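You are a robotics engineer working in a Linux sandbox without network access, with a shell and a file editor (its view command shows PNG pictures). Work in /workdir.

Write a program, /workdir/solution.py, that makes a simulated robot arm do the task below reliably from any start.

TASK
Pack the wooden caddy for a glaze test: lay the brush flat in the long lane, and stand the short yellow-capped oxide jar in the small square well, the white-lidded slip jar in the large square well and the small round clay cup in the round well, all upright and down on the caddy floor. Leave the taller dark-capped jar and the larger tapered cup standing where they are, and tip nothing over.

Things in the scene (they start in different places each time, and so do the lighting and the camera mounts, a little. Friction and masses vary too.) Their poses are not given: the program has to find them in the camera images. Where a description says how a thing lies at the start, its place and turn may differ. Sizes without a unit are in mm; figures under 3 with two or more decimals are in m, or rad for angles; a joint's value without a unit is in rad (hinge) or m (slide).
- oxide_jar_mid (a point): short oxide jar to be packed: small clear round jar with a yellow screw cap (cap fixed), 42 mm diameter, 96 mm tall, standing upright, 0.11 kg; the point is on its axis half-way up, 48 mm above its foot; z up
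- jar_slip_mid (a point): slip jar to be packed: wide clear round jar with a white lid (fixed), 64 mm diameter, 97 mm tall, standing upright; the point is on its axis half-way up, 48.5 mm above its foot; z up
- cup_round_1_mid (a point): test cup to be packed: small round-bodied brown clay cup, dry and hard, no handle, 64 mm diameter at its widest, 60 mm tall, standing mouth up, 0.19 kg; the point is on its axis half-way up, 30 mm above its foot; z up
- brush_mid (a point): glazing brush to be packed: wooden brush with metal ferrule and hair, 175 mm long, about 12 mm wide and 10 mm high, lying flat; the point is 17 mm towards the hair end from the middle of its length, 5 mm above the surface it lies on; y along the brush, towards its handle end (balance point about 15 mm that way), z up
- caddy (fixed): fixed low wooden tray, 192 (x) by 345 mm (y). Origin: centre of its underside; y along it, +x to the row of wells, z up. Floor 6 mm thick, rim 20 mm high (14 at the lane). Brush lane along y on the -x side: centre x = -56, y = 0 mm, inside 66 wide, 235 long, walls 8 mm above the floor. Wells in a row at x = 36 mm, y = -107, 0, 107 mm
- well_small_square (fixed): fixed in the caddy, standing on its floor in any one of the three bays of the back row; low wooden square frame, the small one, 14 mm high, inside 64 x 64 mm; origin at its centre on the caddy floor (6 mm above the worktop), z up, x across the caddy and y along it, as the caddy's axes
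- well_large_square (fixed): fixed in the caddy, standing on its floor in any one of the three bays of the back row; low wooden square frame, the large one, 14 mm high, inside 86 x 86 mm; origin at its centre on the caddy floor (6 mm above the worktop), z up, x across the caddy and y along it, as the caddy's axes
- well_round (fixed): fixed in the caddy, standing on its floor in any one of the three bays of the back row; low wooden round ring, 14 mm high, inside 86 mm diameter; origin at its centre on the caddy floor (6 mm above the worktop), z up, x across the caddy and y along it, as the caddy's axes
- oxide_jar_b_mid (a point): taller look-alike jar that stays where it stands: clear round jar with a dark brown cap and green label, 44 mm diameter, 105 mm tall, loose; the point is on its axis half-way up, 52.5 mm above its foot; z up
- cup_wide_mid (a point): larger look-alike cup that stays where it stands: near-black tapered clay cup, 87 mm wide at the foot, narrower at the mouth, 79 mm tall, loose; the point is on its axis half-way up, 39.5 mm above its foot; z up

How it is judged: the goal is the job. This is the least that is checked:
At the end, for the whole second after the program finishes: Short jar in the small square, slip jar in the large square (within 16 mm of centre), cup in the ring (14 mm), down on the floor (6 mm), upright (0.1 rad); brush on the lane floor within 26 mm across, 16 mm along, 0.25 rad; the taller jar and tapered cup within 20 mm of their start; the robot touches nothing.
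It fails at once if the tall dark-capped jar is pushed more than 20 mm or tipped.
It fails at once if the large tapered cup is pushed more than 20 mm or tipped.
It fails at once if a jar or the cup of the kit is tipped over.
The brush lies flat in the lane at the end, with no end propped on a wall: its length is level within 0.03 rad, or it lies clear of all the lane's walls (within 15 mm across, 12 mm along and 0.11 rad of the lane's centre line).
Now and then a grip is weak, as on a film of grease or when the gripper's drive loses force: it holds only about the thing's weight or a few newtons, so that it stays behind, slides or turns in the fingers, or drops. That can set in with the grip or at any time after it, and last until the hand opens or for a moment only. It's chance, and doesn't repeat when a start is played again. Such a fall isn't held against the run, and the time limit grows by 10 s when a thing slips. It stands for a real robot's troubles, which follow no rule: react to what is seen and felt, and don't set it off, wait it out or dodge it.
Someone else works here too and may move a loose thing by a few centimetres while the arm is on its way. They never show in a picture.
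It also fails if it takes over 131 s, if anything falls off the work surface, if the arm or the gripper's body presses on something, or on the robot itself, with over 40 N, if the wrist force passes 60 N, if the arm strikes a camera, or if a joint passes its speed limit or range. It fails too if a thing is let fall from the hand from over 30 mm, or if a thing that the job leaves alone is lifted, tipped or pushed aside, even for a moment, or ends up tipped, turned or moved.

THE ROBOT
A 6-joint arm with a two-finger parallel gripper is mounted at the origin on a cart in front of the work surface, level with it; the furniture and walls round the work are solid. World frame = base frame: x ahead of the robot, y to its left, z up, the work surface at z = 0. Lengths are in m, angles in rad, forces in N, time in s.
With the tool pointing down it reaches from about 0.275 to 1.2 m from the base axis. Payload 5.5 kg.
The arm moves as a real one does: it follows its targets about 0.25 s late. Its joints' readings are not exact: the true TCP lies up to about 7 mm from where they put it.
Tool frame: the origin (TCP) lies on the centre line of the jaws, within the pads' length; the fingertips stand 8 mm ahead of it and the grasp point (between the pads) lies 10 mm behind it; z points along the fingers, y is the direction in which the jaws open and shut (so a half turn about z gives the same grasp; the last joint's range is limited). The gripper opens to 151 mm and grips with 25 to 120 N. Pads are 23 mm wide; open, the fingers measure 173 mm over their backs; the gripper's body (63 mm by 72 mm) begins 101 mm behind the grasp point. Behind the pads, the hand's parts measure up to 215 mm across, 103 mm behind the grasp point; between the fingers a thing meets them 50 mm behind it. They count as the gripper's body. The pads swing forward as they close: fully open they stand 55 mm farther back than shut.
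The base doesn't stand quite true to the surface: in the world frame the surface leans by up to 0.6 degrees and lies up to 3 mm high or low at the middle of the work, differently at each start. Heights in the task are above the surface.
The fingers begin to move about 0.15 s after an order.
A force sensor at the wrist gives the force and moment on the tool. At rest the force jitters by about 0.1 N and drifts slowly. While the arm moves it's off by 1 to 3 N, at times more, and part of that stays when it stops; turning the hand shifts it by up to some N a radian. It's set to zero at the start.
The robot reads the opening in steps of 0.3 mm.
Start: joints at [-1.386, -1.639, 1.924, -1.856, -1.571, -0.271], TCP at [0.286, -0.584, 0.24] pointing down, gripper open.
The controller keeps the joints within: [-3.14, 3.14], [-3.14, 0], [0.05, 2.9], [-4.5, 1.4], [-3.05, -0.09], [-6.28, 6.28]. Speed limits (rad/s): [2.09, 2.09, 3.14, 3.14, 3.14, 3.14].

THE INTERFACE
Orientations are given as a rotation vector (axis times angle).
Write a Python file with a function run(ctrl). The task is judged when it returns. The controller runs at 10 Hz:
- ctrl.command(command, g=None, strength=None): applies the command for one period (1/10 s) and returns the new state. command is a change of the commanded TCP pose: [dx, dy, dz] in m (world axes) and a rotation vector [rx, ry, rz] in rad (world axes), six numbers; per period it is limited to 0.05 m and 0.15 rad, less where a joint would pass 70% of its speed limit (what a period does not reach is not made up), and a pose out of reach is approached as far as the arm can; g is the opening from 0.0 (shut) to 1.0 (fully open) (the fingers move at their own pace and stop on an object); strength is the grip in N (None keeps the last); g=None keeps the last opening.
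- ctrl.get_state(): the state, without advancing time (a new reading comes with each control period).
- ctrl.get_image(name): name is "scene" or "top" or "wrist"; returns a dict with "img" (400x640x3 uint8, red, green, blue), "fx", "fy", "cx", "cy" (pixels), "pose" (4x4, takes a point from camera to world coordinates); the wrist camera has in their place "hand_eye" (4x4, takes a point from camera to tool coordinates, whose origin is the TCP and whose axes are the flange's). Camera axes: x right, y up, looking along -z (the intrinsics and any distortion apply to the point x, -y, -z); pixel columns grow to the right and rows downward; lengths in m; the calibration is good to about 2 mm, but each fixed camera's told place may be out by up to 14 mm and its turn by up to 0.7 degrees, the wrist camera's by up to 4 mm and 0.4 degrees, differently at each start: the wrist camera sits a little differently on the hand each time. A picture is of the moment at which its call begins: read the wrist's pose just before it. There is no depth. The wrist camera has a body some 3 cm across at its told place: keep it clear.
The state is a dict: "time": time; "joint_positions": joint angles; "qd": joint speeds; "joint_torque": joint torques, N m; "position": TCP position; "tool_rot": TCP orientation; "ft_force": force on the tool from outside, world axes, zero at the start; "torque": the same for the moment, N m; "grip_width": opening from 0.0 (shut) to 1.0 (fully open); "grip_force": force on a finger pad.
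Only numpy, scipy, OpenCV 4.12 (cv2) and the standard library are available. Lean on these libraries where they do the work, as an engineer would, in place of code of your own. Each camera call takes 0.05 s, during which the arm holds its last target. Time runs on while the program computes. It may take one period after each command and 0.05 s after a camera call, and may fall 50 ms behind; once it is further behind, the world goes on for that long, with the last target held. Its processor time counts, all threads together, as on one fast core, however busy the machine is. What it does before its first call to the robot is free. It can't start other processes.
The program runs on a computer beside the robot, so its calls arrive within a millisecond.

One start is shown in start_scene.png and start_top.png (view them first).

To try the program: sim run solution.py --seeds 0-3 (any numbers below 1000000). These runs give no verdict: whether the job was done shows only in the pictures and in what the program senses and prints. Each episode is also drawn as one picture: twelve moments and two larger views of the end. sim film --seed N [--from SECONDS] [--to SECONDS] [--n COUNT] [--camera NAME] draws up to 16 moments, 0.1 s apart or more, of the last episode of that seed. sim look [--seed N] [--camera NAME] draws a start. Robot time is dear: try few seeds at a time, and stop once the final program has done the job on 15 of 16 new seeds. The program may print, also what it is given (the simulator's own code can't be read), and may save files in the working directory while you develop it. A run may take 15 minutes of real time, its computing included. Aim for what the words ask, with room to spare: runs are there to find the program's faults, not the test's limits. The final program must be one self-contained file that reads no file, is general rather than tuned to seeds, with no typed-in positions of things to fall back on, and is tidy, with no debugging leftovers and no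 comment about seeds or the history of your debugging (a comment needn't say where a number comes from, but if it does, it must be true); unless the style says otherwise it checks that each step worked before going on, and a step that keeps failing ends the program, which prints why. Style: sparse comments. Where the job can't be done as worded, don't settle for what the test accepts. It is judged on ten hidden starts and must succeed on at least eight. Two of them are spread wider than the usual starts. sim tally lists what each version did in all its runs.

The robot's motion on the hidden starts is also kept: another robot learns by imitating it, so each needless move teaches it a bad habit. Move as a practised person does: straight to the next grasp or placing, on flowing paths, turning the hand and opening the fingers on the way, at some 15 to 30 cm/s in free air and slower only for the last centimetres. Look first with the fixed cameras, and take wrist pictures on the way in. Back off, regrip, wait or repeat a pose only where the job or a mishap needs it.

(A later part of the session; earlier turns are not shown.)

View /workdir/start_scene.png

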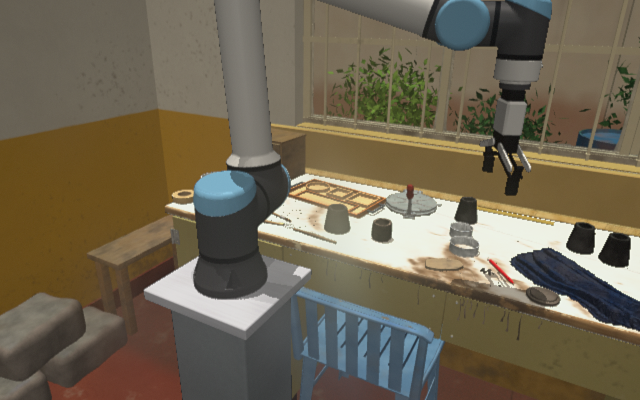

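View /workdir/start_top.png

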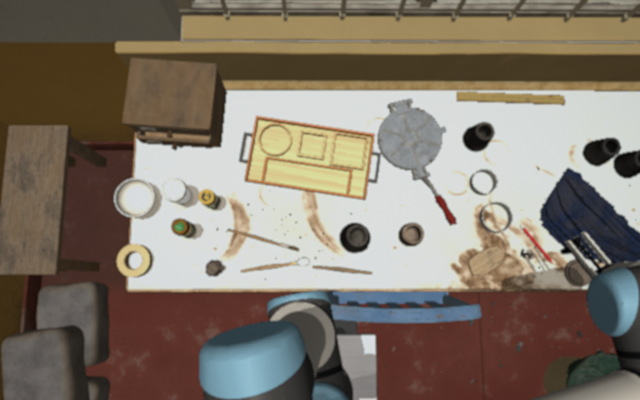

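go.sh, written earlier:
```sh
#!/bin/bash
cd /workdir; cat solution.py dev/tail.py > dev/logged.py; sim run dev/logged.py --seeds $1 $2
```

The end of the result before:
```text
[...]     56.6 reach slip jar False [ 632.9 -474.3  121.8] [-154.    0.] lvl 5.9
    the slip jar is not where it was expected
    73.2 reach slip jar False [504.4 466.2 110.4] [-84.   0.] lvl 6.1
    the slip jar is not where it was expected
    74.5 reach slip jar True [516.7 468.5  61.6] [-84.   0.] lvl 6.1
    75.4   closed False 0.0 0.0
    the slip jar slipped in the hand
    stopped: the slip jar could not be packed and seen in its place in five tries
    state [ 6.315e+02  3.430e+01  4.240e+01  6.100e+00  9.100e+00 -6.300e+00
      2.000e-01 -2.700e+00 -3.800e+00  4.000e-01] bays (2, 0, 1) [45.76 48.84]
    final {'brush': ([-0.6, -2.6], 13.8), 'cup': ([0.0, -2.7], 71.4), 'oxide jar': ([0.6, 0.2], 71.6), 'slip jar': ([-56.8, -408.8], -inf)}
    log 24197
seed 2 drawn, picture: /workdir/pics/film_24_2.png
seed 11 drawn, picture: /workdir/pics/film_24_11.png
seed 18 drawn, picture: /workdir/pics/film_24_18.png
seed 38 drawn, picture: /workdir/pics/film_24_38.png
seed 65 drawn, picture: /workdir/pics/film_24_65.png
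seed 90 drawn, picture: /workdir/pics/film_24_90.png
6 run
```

```bash
cd /workdir && cat solution.py | sed -n 1,560p
```

```bash
cd /workdir && cat solution.py | sed -n 561,1250p
```

```bash
cd /workdir/dev && ls -la && cat go.sh tail.py rl.py t27.py
```

```text
"""Packs the glaze-test caddy: the brush in the lane, two jars and a cup in their wells.

The top camera gives the layout, wrist pictures taken on the way correct it, and
every move is an arch checked against a cylinder model of what stands on the bench.
"""
import copy
import itertools
from collections import namedtuple

import cv2
import numpy as np
from scipy import ndimage
from scipy.interpolate import BSpline
from scipy.optimize import least_squares
from scipy.spatial.transform import Rotation

cv2.setNumThreads(1)

# outline: height and radius of the circle seen from afar; mix: brightness and warmth that are higher inside it;
# rims: radii of the circles on its top, seen from close by.
Round = namedtuple("Round", "height radius outline mix faint rims")
ROUNDS = {
    "oxide jar": Round(0.096, 0.022, (0.096, 0.0195), (0, 1), 0.03, (0.0203,)),
    "slip jar": Round(0.097, 0.032, (0.096, 0.029), (1, 0), 0.006, (0.024, 0.0275, 0.0305, 0.032)),
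    "cup": Round(0.060, 0.032, (0.032, 0.033), (-1, 0), 0.03, (0.0215, 0.029)),
    "tall jar": Round(0.105, 0.023, (0.105, 0.021), (-1, 1), 0.03, (0.0212,)),
    "wide cup": Round(0.079, 0.044, (0.010, 0.044), (-1, 0), 0.03, ()),
    "bowl": Round(0.050, 0.056, (0.045, 0.055), (1, 0), 0.02, ()),
    "tape roll": Round(0.040, 0.046, (0.030, 0.046), (0, 1), 0.02, ()),
    "clay lump": Round(0.035, 0.025, (0.015, 0.022), (-1, 0), 0.03, ()),
}
# tips: height of the fingertips above the thing's foot when it is held; well: index into Caddy.bays().
Grip = namedtuple("Grip", "width tips well tolerance")
KIT = {
    "brush": Grip(0.009, 0.0025, None, 0.011),
    "cup": Grip(0.064, 0.023, 2, 0.012),
    "oxide jar": Grip(0.044, 0.052, 0, 0.012),
    "slip jar": Grip(0.064, 0.053, 1, 0.012),
}
# along: from the brush's balance point; higher: above the usual height of the fingertips.
Grasp = namedtuple("Grasp", "yaw lean opening along higher")
BENCH_MID, BENCH_HALF = np.array([0.54, 0.03]), np.array([0.29, 0.52])
CADDY_HALF, CADDY_FLOOR, CADDY_RIM = np.array([0.096, 0.1725]), 0.006, 0.020
BAYS, LANE = np.array([[0.036, -0.107], [0.036, 0.0], [0.036, 0.107]]), np.array([-0.056, 0.0])
BRUSH_BALANCE = 0.012  # from the middle of the brush, hair included, towards the handle end
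FULL_OPENING, STRENGTH = 0.151, 25.0
SPEED, CARRY_SPEED, TURN_RATE, ACCEL = 0.28, 0.22, 0.9, 0.7
MARGIN = 0.025
BLEED = 0.0024  # angle by which blur lets the white worktop eat into an outline
# The last stretch of a move: speed, length covered at that speed, and how far to go on if nothing is felt.
Finish = namedtuple("Finish", "speed stretch overrun")
FREE, SKIM = Finish(0.04, 0.0, 0.0), Finish(0.005, 0.002, 0.0)
LAY, STAND = Finish(0.005, 0.003, 0.007), Finish(0.009, 0.005, 0.008)
LIGHT, WARM, GREEN, SEEN = range(4)
UP, OPEN_TIPS = np.array([0.0, 0.0, 1.0]), np.array([0.0115, 0.0, -0.048])


class GiveUp(Exception):
    pass


def turn(angle):
    c, s = np.cos(angle), np.sin(angle)
    return np.array([[c, -s], [s, c]])


def wrap(angle, period=2 * np.pi):
    return (angle + period / 2) % period - period / 2


def circle(n):
    a = np.arange(n) * 2 * np.pi / n
    return np.c_[np.cos(a), np.sin(a)]


def at_height(xy, z):
    xy = np.asarray(xy, float)
    return np.concatenate([xy, np.broadcast_to(z, xy.shape[:-1])[..., None]], -1)


def ramp(x, low, high):
    return np.clip((x - low) / (high - low), 0, 1)


def ease(x, low, high):
    u = ramp(x, low, high)
    return u * u * (3 - 2 * u)


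def norm(v):
    return np.linalg.norm(v, axis=-1)


# ---------------------------------------------------------------- seeing

class View:
    """A picture as log brightness and two log colour ratios, all relative to the white worktop."""

    def __init__(self, shot, pose):
        self.K = np.array([[shot["fx"], 0, shot["cx"]], [0, shot["fy"], shot["cy"]], [0, 0, 1]])
        self.axes, self.eye = pose[:3, :3] * [1, -1, -1], pose[:3, 3].copy()
        log = cv2.LUT(shot["img"], np.log(np.arange(256, dtype=np.float32) + 10))
        mix = np.array([[1 / 3, 1 / 3, 1 / 3], [1, 0, -1], [-1, 1, 0]], np.float32)
        some = log[::8, ::8].reshape(-1, 3)
        white = np.median(some[some[:, 2] >= np.percentile(some[:, 2], 90)], 0)
        self.img = cv2.merge([cv2.transform(log, np.c_[mix, -mix @ white]), np.ones(log.shape[:2], np.float32)])

    def project(self, points):
        q = (points - self.eye) @ self.axes @ self.K.T
        return q[..., :2] / np.maximum(q[..., 2:], 1e-3)

    def sample(self, points):
        uv = self.project(points).astype(np.float32).reshape(-1, points.shape[-2], 2)
        return cv2.remap(self.img, uv, None, cv2.INTER_LINEAR).reshape(*points.shape[:-1], 4)

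    def patch(self, centre, z, half, res, angle=0.0):
        """The level plane at height z seen from straight above, and a map from its cells to x, y."""
        n = np.ceil(np.asarray(half) / res).astype(int)
        step = turn(angle) * res
        corner = centre - step @ n
        plane = np.c_[at_height(step[:, 1], 0), at_height(step[:, 0], 0), at_height(corner, z) - self.eye]
        img = cv2.warpPerspective(self.img, self.K @ self.axes.T @ plane, (2 * n[1] + 1, 2 * n[0] + 1),
                                  flags=cv2.INTER_LINEAR | cv2.WARP_INVERSE_MAP)
        return img, lambda cells: corner + np.asarray(cells) @ step.T

    def hide(self, pieces):
        seen = np.ones(self.img.shape[:2], np.float32)
        for piece in pieces:
            hull = cv2.convexHull(np.clip(self.project(piece), -2000, 2000).round().astype(np.int32))
            cv2.fillConvexPoly(seen, hull, 0)
        self.img[..., SEEN] *= cv2.erode(seen, np.ones((3, 3)))


def peaks(score, count):
    cells = np.argwhere(score >= cv2.dilate(score, np.ones((5, 5))))
    return cells[np.argsort(-score[tuple(cells.T)])[:count]]


def redness(img):
    return -img[..., GREEN] - np.abs(img[..., WARM] + img[..., GREEN])


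def slope_of(img):
    return (cv2.Sobel(img, -1, 0, 1) + 1j * cv2.Sobel(img, -1, 1, 0)) / 8


def roundness(img, shape, radius):
    """How well the edges round each cell form a circle of that radius, in cells."""
    slope = -slope_of(cv2.GaussianBlur(img[..., :2] @ np.float32(shape.mix), (0, 0), 0.7))
    size = np.abs(slope) + 1e-9
    weight, way = size / (cv2.dilate(size, np.ones((5, 5))) + shape.faint), slope / size
    n = int(radius) + 2
    i, j = np.mgrid[-n:n + 1, -n:n + 1]
    ring, outward = np.exp(-(np.hypot(i, j) - radius) ** 2), np.exp(1j * np.arctan2(j, i))
    score = 0
    for share in 0.25, 0.4, 0.35:
        for part in np.real, np.imag:
            kernel = part(ring * outward) * share / ring.sum()
            score += cv2.filter2D(part(weight * way), -1, kernel, borderType=cv2.BORDER_CONSTANT)
        way, outward = way * way, outward * outward
    return score


NEAR, FAR = circle(24)[:, 0] > 0.4, circle(24)[:, 0] < -0.4


def bands(view, spots, level, z):
    """A sampler of rings round the spots, as radius x spot x direction; direction 0 is towards the camera."""
    toward = view.eye[:2] - spots
    angle = np.arctan2(toward[:, 1:], toward[:, :1]) + np.arange(24) * np.pi / 12
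    rays = np.stack([np.cos(angle), np.sin(angle)], -1)

    def band(r0, r1, channel, height=z):
        radii = np.linspace(r0, r1, 5)[:, None, None, None]
        return view.sample(at_height(spots[:, None] + radii * rays, level + height))[..., channel]
    return band


def share(x, low, high, side=slice(None)):
    x = ramp(x, low, high)[..., side].mean(-1)
    return x.mean(0) if x.ndim == 2 else x


def likeness(view, name, spots, level=0.0):
    """Colour and shading cues that tell the named thing from other circles."""
    z, r = ROUNDS[name].outline
    band = bands(view, spots, level, z)
    if name == "oxide jar":
        return (share(band(0.013, 0.017, WARM), 0.3, 0.8) - share(-band(0.013, 0.017, GREEN), 0.25, 0.45)
                - 0.5 * share(band(0.025, 0.030, WARM), 0.3, 0.6) - share(band(0, 0.008, GREEN), 0.1, 0.3))
    if name == "tall jar":
        return share(band(0, 0.008, GREEN), 0, 0.3) + share(band(0.015, 0.018, WARM), 0.2, 0.6) - 1
    if name in ("wide cup", "clay lump"):
        return (share(-band(0.005, r - 0.005, LIGHT), 0.3, 1.0) - np.abs(band(0.005, r - 0.005, WARM).mean((0, 2)))
                - share(-band(r + 0.005, r + 0.012, LIGHT), 0.4, 1.4))
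    if name == "tape roll":
        return share(band(0.030, 0.042, WARM), 0.1, 0.3) - share(band(0, 0.012, WARM), 0.1, 0.3)
    if name == "bowl":
        return 0.6 - share(-band(0.005, 0.045, LIGHT), 0.3, 1.0) - share(band(0.005, 0.045, WARM), 0.1, 0.3)
    edge = band(r - 0.004, r + 0.004, LIGHT)
    if name == "cup":
        rim = band(0.015, 0.031, LIGHT, ROUNDS[name].height)
        step = band(r + 0.005, r + 0.010, LIGHT).mean(0) - band(r - 0.007, r - 0.003, LIGHT).mean(0)
        return (share(step, 0, 0.5) + share(edge[3] - edge[1], 0, 0.15) + 0.7 * share(rim[2] - rim[4], 0, 0.15, NEAR)
                + 0.6 * ramp(band(0.005, r - 0.005, WARM).mean((0, 2)), 0, 0.15) - 0.5 * share(-edge[0], 1.6, 2.2) - 2)
    # The white lid: the jar shows as a grey crescent towards the camera, and elsewhere its edge is faint.
    rim, around = band(r - 0.001, r + 0.007, LIGHT).min(0), band(r + 0.009, r + 0.025, LIGHT)
    foot = band(0.025, 0.036, LIGHT, 0.003)
    stain = band(r - 0.001, r + 0.007, WARM).max(0) - band(r - 0.008, r - 0.004, WARM).mean(0)
    return (0.6 * share(edge[1] - edge[3], 0, 0.1, NEAR) + 0.6 * share(foot[4] - foot[:3].min(0), 0, 0.1, NEAR)
            - 0.5 * share(np.minimum(edge[0], around[:3].max(0)) - rim, 0.05, 0.3, FAR)
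            - 1.2 * share(np.ptp(around, axis=0), 0.03, 0.2, ~NEAR) - 1.3 * share(edge[0] - rim, 0.5, 0.9)
            - 1.1 * ramp(-np.median(band(0.004, r - 0.005, LIGHT), (0, 2)), 0.1, 0.9)
            - 0.8 * share(stain, 0.03, 0.2, NEAR) - 0.5 * share(band(r + 0.010, r + 0.016, WARM), 0.25, 0.5))


def survey_round(view, name):
    """Places on the bench where the named thing may stand, the likeliest first, and their scores."""
    shape = ROUNDS[name]
    res = 0.002 if shape.rims else 0.003
    img, to_xy = view.patch(BENCH_MID, shape.outline[0], BENCH_HALF + [0, 0 if shape.rims else 0.04], res)
    score = roundness(img, shape, shape.outline[1] / res)
    cells = peaks(score, 40)
    total = score[tuple(cells.T)] + likeness(view, name, to_xy(cells))
    order = np.argsort(-total)
    return to_xy(cells[order]), total[order]


def rim_match(view, name, centre, top, reach, res=0.001):
    """How well the thing's top fits at each place within reach of the centre, and how much of it shows there."""
    shape = ROUNDS[name]
    n = int(max(shape.rims) / res) + 3
    img, to_xy = view.patch(centre, top, np.full(2, reach + n * res), res)
    slope = slope_of(cv2.GaussianBlur(img[..., :2], (0, 0), 0.7))
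    twice = slope[..., LIGHT] ** 2 + (0.1 if name == "slip jar" else 0.5) * slope[..., WARM] ** 2
    size = np.sqrt(np.abs(twice)) + 1e-9
    seen = cv2.erode(np.float32((img[..., SEEN] > 0.98) & (redness(img) < 0.4)), np.ones((5, 5)))
    weight = 2 * seen * size / (size + cv2.dilate(size, np.ones((3, 3))) + shape.faint)
    i, j = np.mgrid[-n:n + 1, -n:n + 1]
    ring = sum(np.exp(-(np.hypot(i, j) - r / res) ** 2) for r in shape.rims)
    ring = np.float32(ring / ring.sum())

    def harmonics(way, scale):
        return np.float32(np.dstack([way.real, way.imag, (way * way).real, (way * way).imag]) * scale[..., None])

    fit = cv2.matchTemplate(harmonics(twice / size ** 2, weight),
                            harmonics(np.exp(2j * np.arctan2(j, i)), ring / 2), cv2.TM_CCORR)
    visible = cv2.matchTemplate(seen, ring, cv2.TM_CCORR)
    return fit / np.maximum(visible, 0.7), visible, lambda cells: to_xy(np.asarray(cells) + n)


def sight_round(view, name, centre, level, reach):
    """The place of the named thing near the centre in a wrist picture, or None."""
    height = ROUNDS[name].height
    fit, visible, to_xy = rim_match(view, name, centre, level + height, reach)
    cells = peaks(fit, 8)
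    score, spots = fit[tuple(cells.T)], to_xy(cells)
    band = bands(view, spots, level, height)
    if name == "slip jar":
        # The lid is white, and its rim is a fine relief, unlike a steel ring, a stain or the inside of the bowl.
        contrast = np.percentile(np.ptp(band(0.016, 0.029, LIGHT), axis=0), 40, axis=1)
        relief = np.median(np.abs(np.diff(band(0.025, 0.035, LIGHT), 2, axis=0)).max(0), 1)
        stain = np.median(band(0.02, 0.03, WARM).max(0) - band(0.004, 0.016, WARM).mean(0), 1)
        good = ((score > 0.29) & (contrast < 0.13) & (relief > 0.065) & (relief < 0.5) & (stain < 0.05)
                & (np.median(band(0.004, 0.028, LIGHT), (0, 2)) > -0.95)
                & (np.median(np.abs(band(0.004, 0.028, WARM)), (0, 2)) < 0.14))
    elif name == "cup":
        rim = band(0.018, 0.032, LIGHT)
        pale = share(rim[2] - rim[0], 0, 0.2, ~NEAR) + share(rim[2] - rim[4], 0, 0.2, NEAR)
        good = (score > 0.36) & (pale > 0.6) & (share(-band(0.023, 0.027, LIGHT), 0.15, 0.3) > 0.7)
        score = score + 0.2 * pale
    else:
        good = (score > 0.42) & (likeness(view, name, spots, level) > 0.35)
        score = score - 0.5 * share(band(0.023, 0.026, WARM), 0.5, 0.8, FAR)
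    good &= visible[tuple(cells.T)] > 0.65
    if not good.any():
        return None
    cell = cells[np.where(good, score, -1).argmax()]
    top = np.clip(fit - 0.8 * fit[tuple(cell)], 0, None)
    top[norm(np.moveaxis(np.indices(fit.shape), 0, -1) - cell) > 3.5] = 0
    return to_xy(ndimage.center_of_mass(top))


def find_brush(view, centre, half, angles, res, level, both_ways=False):
    """The best match to handle, ferrule and hair: score, middle, and the turn of the handle from world y."""
    best = (-np.inf, None, None)
    side, border = round(0.009 / res), np.ceil(np.array([0.012, 0.12]) / res).astype(int)

    def ridge(img):
        return img - np.maximum(np.roll(img, side, 0), np.roll(img, -side, 0))

    for angle in angles:
        img, to_xy = view.patch(centre, level + 0.005, np.abs(turn(angle)).T @ half + border * res, res, angle)
        light, warm, _, seen = cv2.split(cv2.GaussianBlur(img, (0, 0), 0.0015 / res))
        seen = (cv2.erode(seen, np.ones((side + 1, 1))) > 0.98).astype(np.float32)
        wood = ridge(warm - 0.6 * light)
        wood = (0.8 * ramp(wood, 0, 0.2) + 0.2 * ramp(wood, 0.2, 1.2)) * seen
        dark = ramp(ridge(-light), 0, 0.4) * seen
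        wood, dark, seen, warm, light = (np.cumsum(c[border[0]:-border[0]], 1) for c in (wood, dark, seen, warm, light))
        for way in (1, -1) if both_ways else (1,):

            def mean(sums, y0, y1):
                a, b = border[1] + round(way * y0 / res), border[1] + round(way * y1 / res)
                n = sums.shape[1] - 2 * border[1]
                return (sums[:, b:b + n] - sums[:, a:a + n]) / (b - a)

            handle, neck, ferrule, hair = (-0.049, 0.101), (-0.049, -0.025), (-0.073, -0.049), (-0.097, -0.073)
            score = (mean(wood, *handle) / np.maximum(mean(seen, *handle), 0.6)
                     + 0.35 * mean(dark, -0.101, -0.073)
                     + 0.25 * ramp(mean(warm, *neck) - mean(warm, *ferrule), 0, 0.7) * mean(seen, -0.073, -0.025)
                     + 0.35 * ramp(mean(light, *ferrule) - mean(light, *hair), 0, 0.8) * mean(seen, -0.097, -0.049)
                     - 0.2 * mean(wood, 0.103, 0.118) - 0.2 * mean(dark, -0.118, -0.105))
            cell = np.unravel_index(score.argmax(), score.shape)
            if score[cell] > best[0]:
                best = (score[cell], to_xy(cell + border), wrap(angle + np.pi * (way < 0)))
    return best


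def sight_brush(view, centre, angle, level, reach, swing):
    """The middle and turn of the brush near the given ones in a wrist picture, or None."""
    _, xy, angle = find_brush(view, centre, np.full(2, reach), angle + np.arange(-swing, swing + 0.01, 0.05), 0.003, level)
    score, xy, angle = find_brush(view, xy, np.full(2, 0.008), angle + np.linspace(-0.03, 0.03, 5), 0.001, level)
    along = np.array([-0.087, -0.061, -0.037])[:, None] + np.linspace(-0.009, 0.009, 7)
    hair, ferrule, neck = view.sample(at_height(xy + along[..., None] * turn(angle)[:, 1], level + 0.005)).mean(1)
    whole = min(hair[SEEN], ferrule[SEEN], neck[SEEN]) > 0.95
    return (xy, angle) if score > 0.9 and whole and min(neck[WARM], hair[WARM]) - ferrule[WARM] > 0.1 else None


class Caddy:
    """The caddy's pose and which well is in which bay.

    A Kalman filter fits its outline in every picture. The state is x, y, turn, the worktop's height
    and its two slopes, a rotation of the wrist camera about the fingertips, and its pictures' delay.
    """
    SPREAD = np.array([0.02, 0.02, 0.02, 0.005, 0.006, 0.006, 0.005, 0.005, 0.005, 0.005])
    DRIFT = np.array([4e-4, 4e-4, 5e-4, 2e-4, 0, 0, 2e-4, 2e-4, 2e-4, 0])

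    def __init__(self, top):
        res, best = 0.004, -np.inf
        size = np.round(2 * CADDY_HALF / res).astype(int)[::-1] | 1
        for angle in np.radians(np.arange(-45, 46, 3)):
            img, to_xy = top.patch(BENCH_MID, 0.014, (0.35, 0.5), res, angle)
            wood = ramp(img[..., WARM], 0.08, 0.22)
            score = cv2.blur(wood, tuple(size)) - 0.9 * cv2.blur(wood, tuple(size + 14))
            if score.max() > best:
                best = score.max()
                self.state = np.r_[to_xy(np.unravel_index(score.argmax(), score.shape)), angle, np.zeros(7)]
        if best < 0.12:
            raise GiveUp("the caddy is not to be seen")
        self.covariance = np.diag(np.r_[self.SPREAD[:3], np.full(7, 1e-6)] ** 2)
        self.refine(top, np.eye(4), np.zeros(6))
        self.covariance, self.votes = np.diag(self.SPREAD ** 2), np.zeros((3, 3))
        self.vote(top, 0.3)

    xy = property(lambda self: self.state[:2])
    angle = property(lambda self: self.state[2])
    level = property(lambda self: self.state[3])
    delay = property(lambda self: self.state[9])
    pinned = property(lambda self: max(self.covariance[0, 0], self.covariance[1, 1]) < 0.004 ** 2)

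    def to_world(self, xy):
        return self.xy + np.asarray(xy) @ turn(self.angle).T

    def to_local(self, xy):
        return (xy - self.xy) @ turn(self.angle)

    def covers(self, xy, border):
        return (np.abs(self.to_local(xy)) < CADDY_HALF + border).all(-1)

    def worktop(self, xy):
        return self.level + (xy - self.xy) @ self.state[4:6]

    def camera_turn(self):
        turned = np.eye(4)
        turned[:3, :3] = Rotation.from_rotvec(self.state[6:9]).as_matrix()
        turned[:3, 3] = OPEN_TIPS - turned[:3, :3] @ OPEN_TIPS
        return turned

    def refine(self, view, tool, twist):
        """Fits the outline to where wood meets worktop; keeps the fit if enough sides bear it out."""
        along, sides = np.linspace(-0.95, 0.95, 32)[:, None], np.array([[1, 0], [-1, 0], [0, 1], [0, -1]])
        outline = np.vstack([(n + along * n[::-1]) * CADDY_HALF for n in sides])
        facing = np.repeat(sides, len(along), 0)
        axes, pivot = tool[:3, :3], tool[:3, 3] + tool[:3, :3] @ OPEN_TIPS
        prior, state = np.linalg.inv(self.covariance + np.diag(self.DRIFT ** 2)), self.state.copy()
        for reach in (0.01, 0.006) if self.pinned else (0.035, 0.02, 0.012, 0.008):
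            arm, normals = outline @ turn(state[2]).T, facing @ turn(state[2]).T
            outward = ((state[:2] + arm - view.eye[:2]) * normals).sum(1)
            # The outline is the rim's top where a side faces away from the camera, otherwise its foot.
            z = state[3] + arm @ state[4:6] + np.where(facing[:, 0] < 0, 0.014, CADDY_RIM) * (outward > 0)
            points = at_height(state[:2] + arm, z)
            flow, change = twist[:3] + np.cross(twist[3:], points - tool[:3, 3]), state - self.state
            points += flow * change[9] - np.cross(axes @ change[6:9], points - pivot)
            steps = np.linspace(-reach, reach, 21)
            line = view.sample(points[:, None] + steps[:, None] * at_height(normals, 0)[:, None])
            fall = -ndimage.gaussian_filter1d(line[..., WARM], 1.2, order=1, mode="nearest")
            top = np.clip(fall - 0.7 * fall.max(1, keepdims=True), 0, None)
            top *= np.abs(np.arange(21) - fall.argmax(1)[:, None]) < 4
            good = (line[..., SEEN].min(1) > 0.98) & (fall.max(1) > 0.02)
            distance = norm(points - view.eye)
            miss = top @ steps / (top.sum(1) + 1e-9) + BLEED * distance
            moves = at_height(normals, outward / (view.eye[2] - z))
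            slopes = np.c_[normals, arm[:, 0] * normals[:, 1] - arm[:, 1] * normals[:, 0],
                           moves[:, 2], moves[:, 2:] * arm, np.cross(moves, points - pivot) @ axes,
                           (moves * flow).sum(1)]
            trust = good / (0.0012 * (distance / 0.3) ** 2 * norm(moves)) ** 2
            weight = trust
            for _ in range(5):
                information = prior + (slopes.T * weight) @ slopes
                step = np.linalg.solve(information, (slopes.T * weight) @ miss - prior @ change)
                weight = trust / (1 + ((miss - slopes @ step) / (reach / 6)) ** 2)
            state += step
        agree = (good & (np.abs(miss - slopes @ step) < reach / 4)).reshape(4, -1).sum(1)
        if (agree >= 7).sum() >= (2 if self.pinned else 3):
            self.state, self.covariance = state, np.linalg.inv(information)

    def vote(self, view, weight):
        """Adds the evidence for a small square, a large square and a ring in each bay."""
        t = np.linspace(-0.9, 0.9, 8)[:, None]
        square = np.vstack([n + t * n[::-1] for n in circle(4)]), np.repeat(circle(4), 8, 0)
        across = np.linspace(-0.003, 0.008, 9)[:, None, None]
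        scores, seen = np.zeros((3, 3)), np.ones((3, 3))
        for k, ((unit, normals), half) in enumerate([(square, 0.032), (square, 0.043), ((circle(32),) * 2, 0.043)]):
            walls = self.to_world(BAYS[:, None, None] + unit * half + across * normals)
            line = view.sample(at_height(walls, self.level + CADDY_RIM - 0.001))
            change = np.abs(np.diff(line[..., :2], axis=1)).sum((1, 3))
            shown = line[..., SEEN].min(1) > 0.98
            scores[k] = (ramp(change, 0.05, 0.3) * shown).sum(1) / np.maximum(shown.sum(1), 1)
            seen[k] = shown.mean(1)
        self.votes += weight * scores * (seen.min(0) > 0.8)

    def bays(self):
        return max(itertools.permutations(range(3)), key=lambda order: self.votes[range(3), order].sum())

    def place_for(self, name):
        return self.to_world(LANE if name == "brush" else BAYS[self.bays()[KIT[name].well]])

    def block(self):
        grid = np.mgrid[-1:1:7j, -1:1:13j].reshape(2, -1).T
        return posts(self.to_world(grid * (CADDY_HALF - 0.014)), 0.016, 0, CADDY_RIM)

    def walls(self):
        def frame(centre, half, top):
            t = np.linspace(-1, 1, 2 + int(np.max(half) / 0.004))[:, None]
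            return posts(self.to_world(centre + np.vstack([n + t * n[::-1] for n in circle(4)]) * half), 0.003, 0, top)

        small, large, ring = BAYS[list(self.bays())]
        return np.vstack([frame(0, CADDY_HALF - 0.003, CADDY_RIM), frame(LANE, (0.036, 0.12), 0.014),
                          frame(small, 0.035, CADDY_RIM), frame(large, 0.046, CADDY_RIM),
                          posts(self.to_world(ring + circle(36) * 0.046), 0.003, 0, CADDY_RIM)])


def posts(xy, radius, bottom, top):
    """Obstacles as upright cylinders: rows of x, y, radius, bottom, top."""
    xy = np.reshape(xy, (-1, 2))
    return np.c_[xy, np.column_stack([np.broadcast_to(v, len(xy)) for v in (radius, bottom, top)])]


def find_furniture(view, caddy):
    """Posts along large dark wooden things: the chest of drawers and the wall."""
    res = 0.005
    img, to_xy = view.patch(BENCH_MID + [0.15, 0], 0, BENCH_HALF + [0.1, -0.03], res)
    cells = np.moveaxis(np.indices(img.shape[:2]), 0, -1)
    dark = (img[..., LIGHT] < -0.5) & (img[..., WARM] > 0.08) & ~caddy.covers(to_xy(cells), 0.01)
    dark = cv2.morphologyEx(np.uint8(dark), cv2.MORPH_CLOSE, np.ones((3, 3)))
    dark = cv2.morphologyEx(dark, cv2.MORPH_OPEN, np.ones((23, 23)), borderValue=0)
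    outlines = cv2.findContours(dark, cv2.RETR_EXTERNAL, cv2.CHAIN_APPROX_NONE)[0]
    return posts(to_xy(np.vstack([np.zeros((0, 2))] + [o[::5, 0, ::-1] for o in outlines])), 0.014, 0, 0.19)


def find_lever(view):
    """Posts along the press's lever, whose red grip rises towards the robot and overhangs the bench."""
    res = 0.002
    img, to_xy = view.patch(BENCH_MID, 0, BENCH_HALF - 0.04, res)
    labels, _ = ndimage.label(ndimage.binary_opening(redness(img) > 0.17, iterations=2))
    sizes = np.bincount(labels.ravel(), minlength=2)[1:]
    if sizes.max() < 120:
        return np.zeros((0, 5))
    shade = to_xy(np.argwhere(labels == sizes.argmax() + 1))
    axis = np.linalg.svd(shade - shade.mean(0), full_matrices=False)[2][0]
    axis *= -np.sign(axis[0])
    ends = shade.mean(0) + np.outer(np.percentile((shade - shade.mean(0)) @ axis, [1, 99]), axis)
    heights = np.array([0.125, 0.18])
    root, tip = ends + (view.eye[:2] - ends) * heights[:, None] / view.eye[2]
    knots = np.array([[*(root + 0.8 * (root - tip)), 0.04], [*root, heights[0]], [*tip, heights[1]]])
    line = np.vstack([np.linspace(a, b, 7) for a, b in zip(knots, knots[1:])])
    return posts(line[:, :2], 0.014, line[:, 2] - 0.014, line[:, 2] + 0.014)


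# ---------------------------------------------------------------- the hand

def tip_reach(width):
    """How far the fingertips stand ahead of the TCP; they swing back on 80 mm links."""
    return 0.008 - 0.08 + np.sqrt(0.08 ** 2 - (width / 2 + 0.0005) ** 2)


def rotation(pose):
    """A pose is x, y, z, yaw and lean; the hand leans about the jaws' axis, away from the camera's side."""
    pose = np.asarray(pose)
    return Rotation.from_euler("ZYX", np.stack([pose[..., 3], -pose[..., 4], np.full_like(pose[..., 3], np.pi)], -1))


def hand_outline(width):
    """Corners, in the tool frame, of convex pieces that cover the hand in a wrist picture."""
    tip, gap = tip_reach(width), width / 2

    def box(x, y, z):
        return np.array(list(itertools.product((-x, x), y, z)))

    pad = box(0.0115, (gap, gap + 0.011), (tip, tip - 0.037))
    knuckle = box(0.012, (gap + 0.008, gap + 0.024), (tip - 0.026, tip - 0.04))
    links = np.vstack([box(0.011, (gap + 0.009,), (tip - 0.04,)), box(0.011, (0.007,), (-0.125,)),
                       box(0.021, (gap + 0.014, gap + 0.034), (tip - 0.047, tip - 0.06)),
                       box(0.021, (0.012, 0.037), (-0.135,))])
    pieces = [np.vstack([pad[::2], knuckle]), pad, links]
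    return pieces + [p * [1, -1, 1] for p in pieces] + [box(0.013, (-0.034, 0.034), (-0.122, -0.17))]


def hand_balls(width):
    """Balls that fill the hand, camera and wrist: rows of x, y, z in the tool frame and radius."""
    tip, gap = tip_reach(width), width / 2
    finger = [[x, gap + 0.005, tip - z, 0.007] for x in (-0.005, 0.005) for z in (0.006, 0.019)]
    finger += [[0, gap + 0.011, tip - 0.036, 0.015]]
    for x in -0.008, 0.008:
        finger += list(np.linspace([x, gap + 0.019, tip - 0.052, 0.017], [x, 0.025, -0.125, 0.017], 4))
    body = [[0, 0, -0.15, 0.043], [0, 0, -0.2, 0.045], [0, 0, -0.26, 0.055], [0, 0, -0.36, 0.085],
            [0.095, 0.015, -0.215, 0.035]]
    return np.vstack([finger, np.array(finger) * [1, -1, 1, 1], body])


def calibrate_wrist(shot, width):
    """The wrist camera's pose on the hand, shifted so that the fingertips appear where they are."""
    view = View(shot, shot["hand_eye"])
    tips = np.array([[0.0115, side * width / 2, tip_reach(width) - 0.001] for side in (-1, 1)])
    red = cv2.GaussianBlur(np.float32(shot["img"][..., 0]), (0, 0), 1)
    across, down = cv2.Sobel(red, -1, 1, 0), cv2.Sobel(red, -1, 0, 1)
    shifts = np.mgrid[-12:12.1:0.25, -12:12.1:0.25].reshape(2, -1).T
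    t, seen = np.linspace(0, 1, 12)[:, None], []
    for side, corner in zip((-1, 1), view.project(tips)):
        at = corner + shifts[:, None]
        end, face = at + [side, 0] * (3 + 11 * t), at + [-0.4 * side, 3] + t * [-3.5 * side, 24]
        fit = (cv2.remap(down, np.float32(end), None, cv2.INTER_CUBIC)
               + side * cv2.remap(across, np.float32(face), None, cv2.INTER_CUBIC))
        seen.append(corner + shifts[fit.sum(1).argmin()])
    shift = least_squares(lambda d: (view.project(tips - d) - seen).ravel(), np.zeros(3)).x
    hand_eye = shot["hand_eye"].copy()
    if norm(shift) < 0.009:
        hand_eye[:3, 3] += shift
    return hand_eye


# ---------------------------------------------------------------- planning

def clearance(poses, balls, obstacles):
    """For each pose, the least distance from the balls to the obstacles."""
    centres = poses[:, None, :3] + balls[:, :3] @ rotation(poses).as_matrix().transpose(0, 2, 1)
    near = norm(obstacles[:, None, :2] - centres[::2, ::6, :2].reshape(-1, 2)).min(1) < 0.16
    x, y, z = np.float32(centres).transpose(2, 0, 1)[..., None]
    ox, oy, radius, bottom, top = np.float32(obstacles[near]).T
    side, over = np.sqrt((x - ox) ** 2 + (y - oy) ** 2) - radius, np.maximum(z - top, bottom - z)
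```

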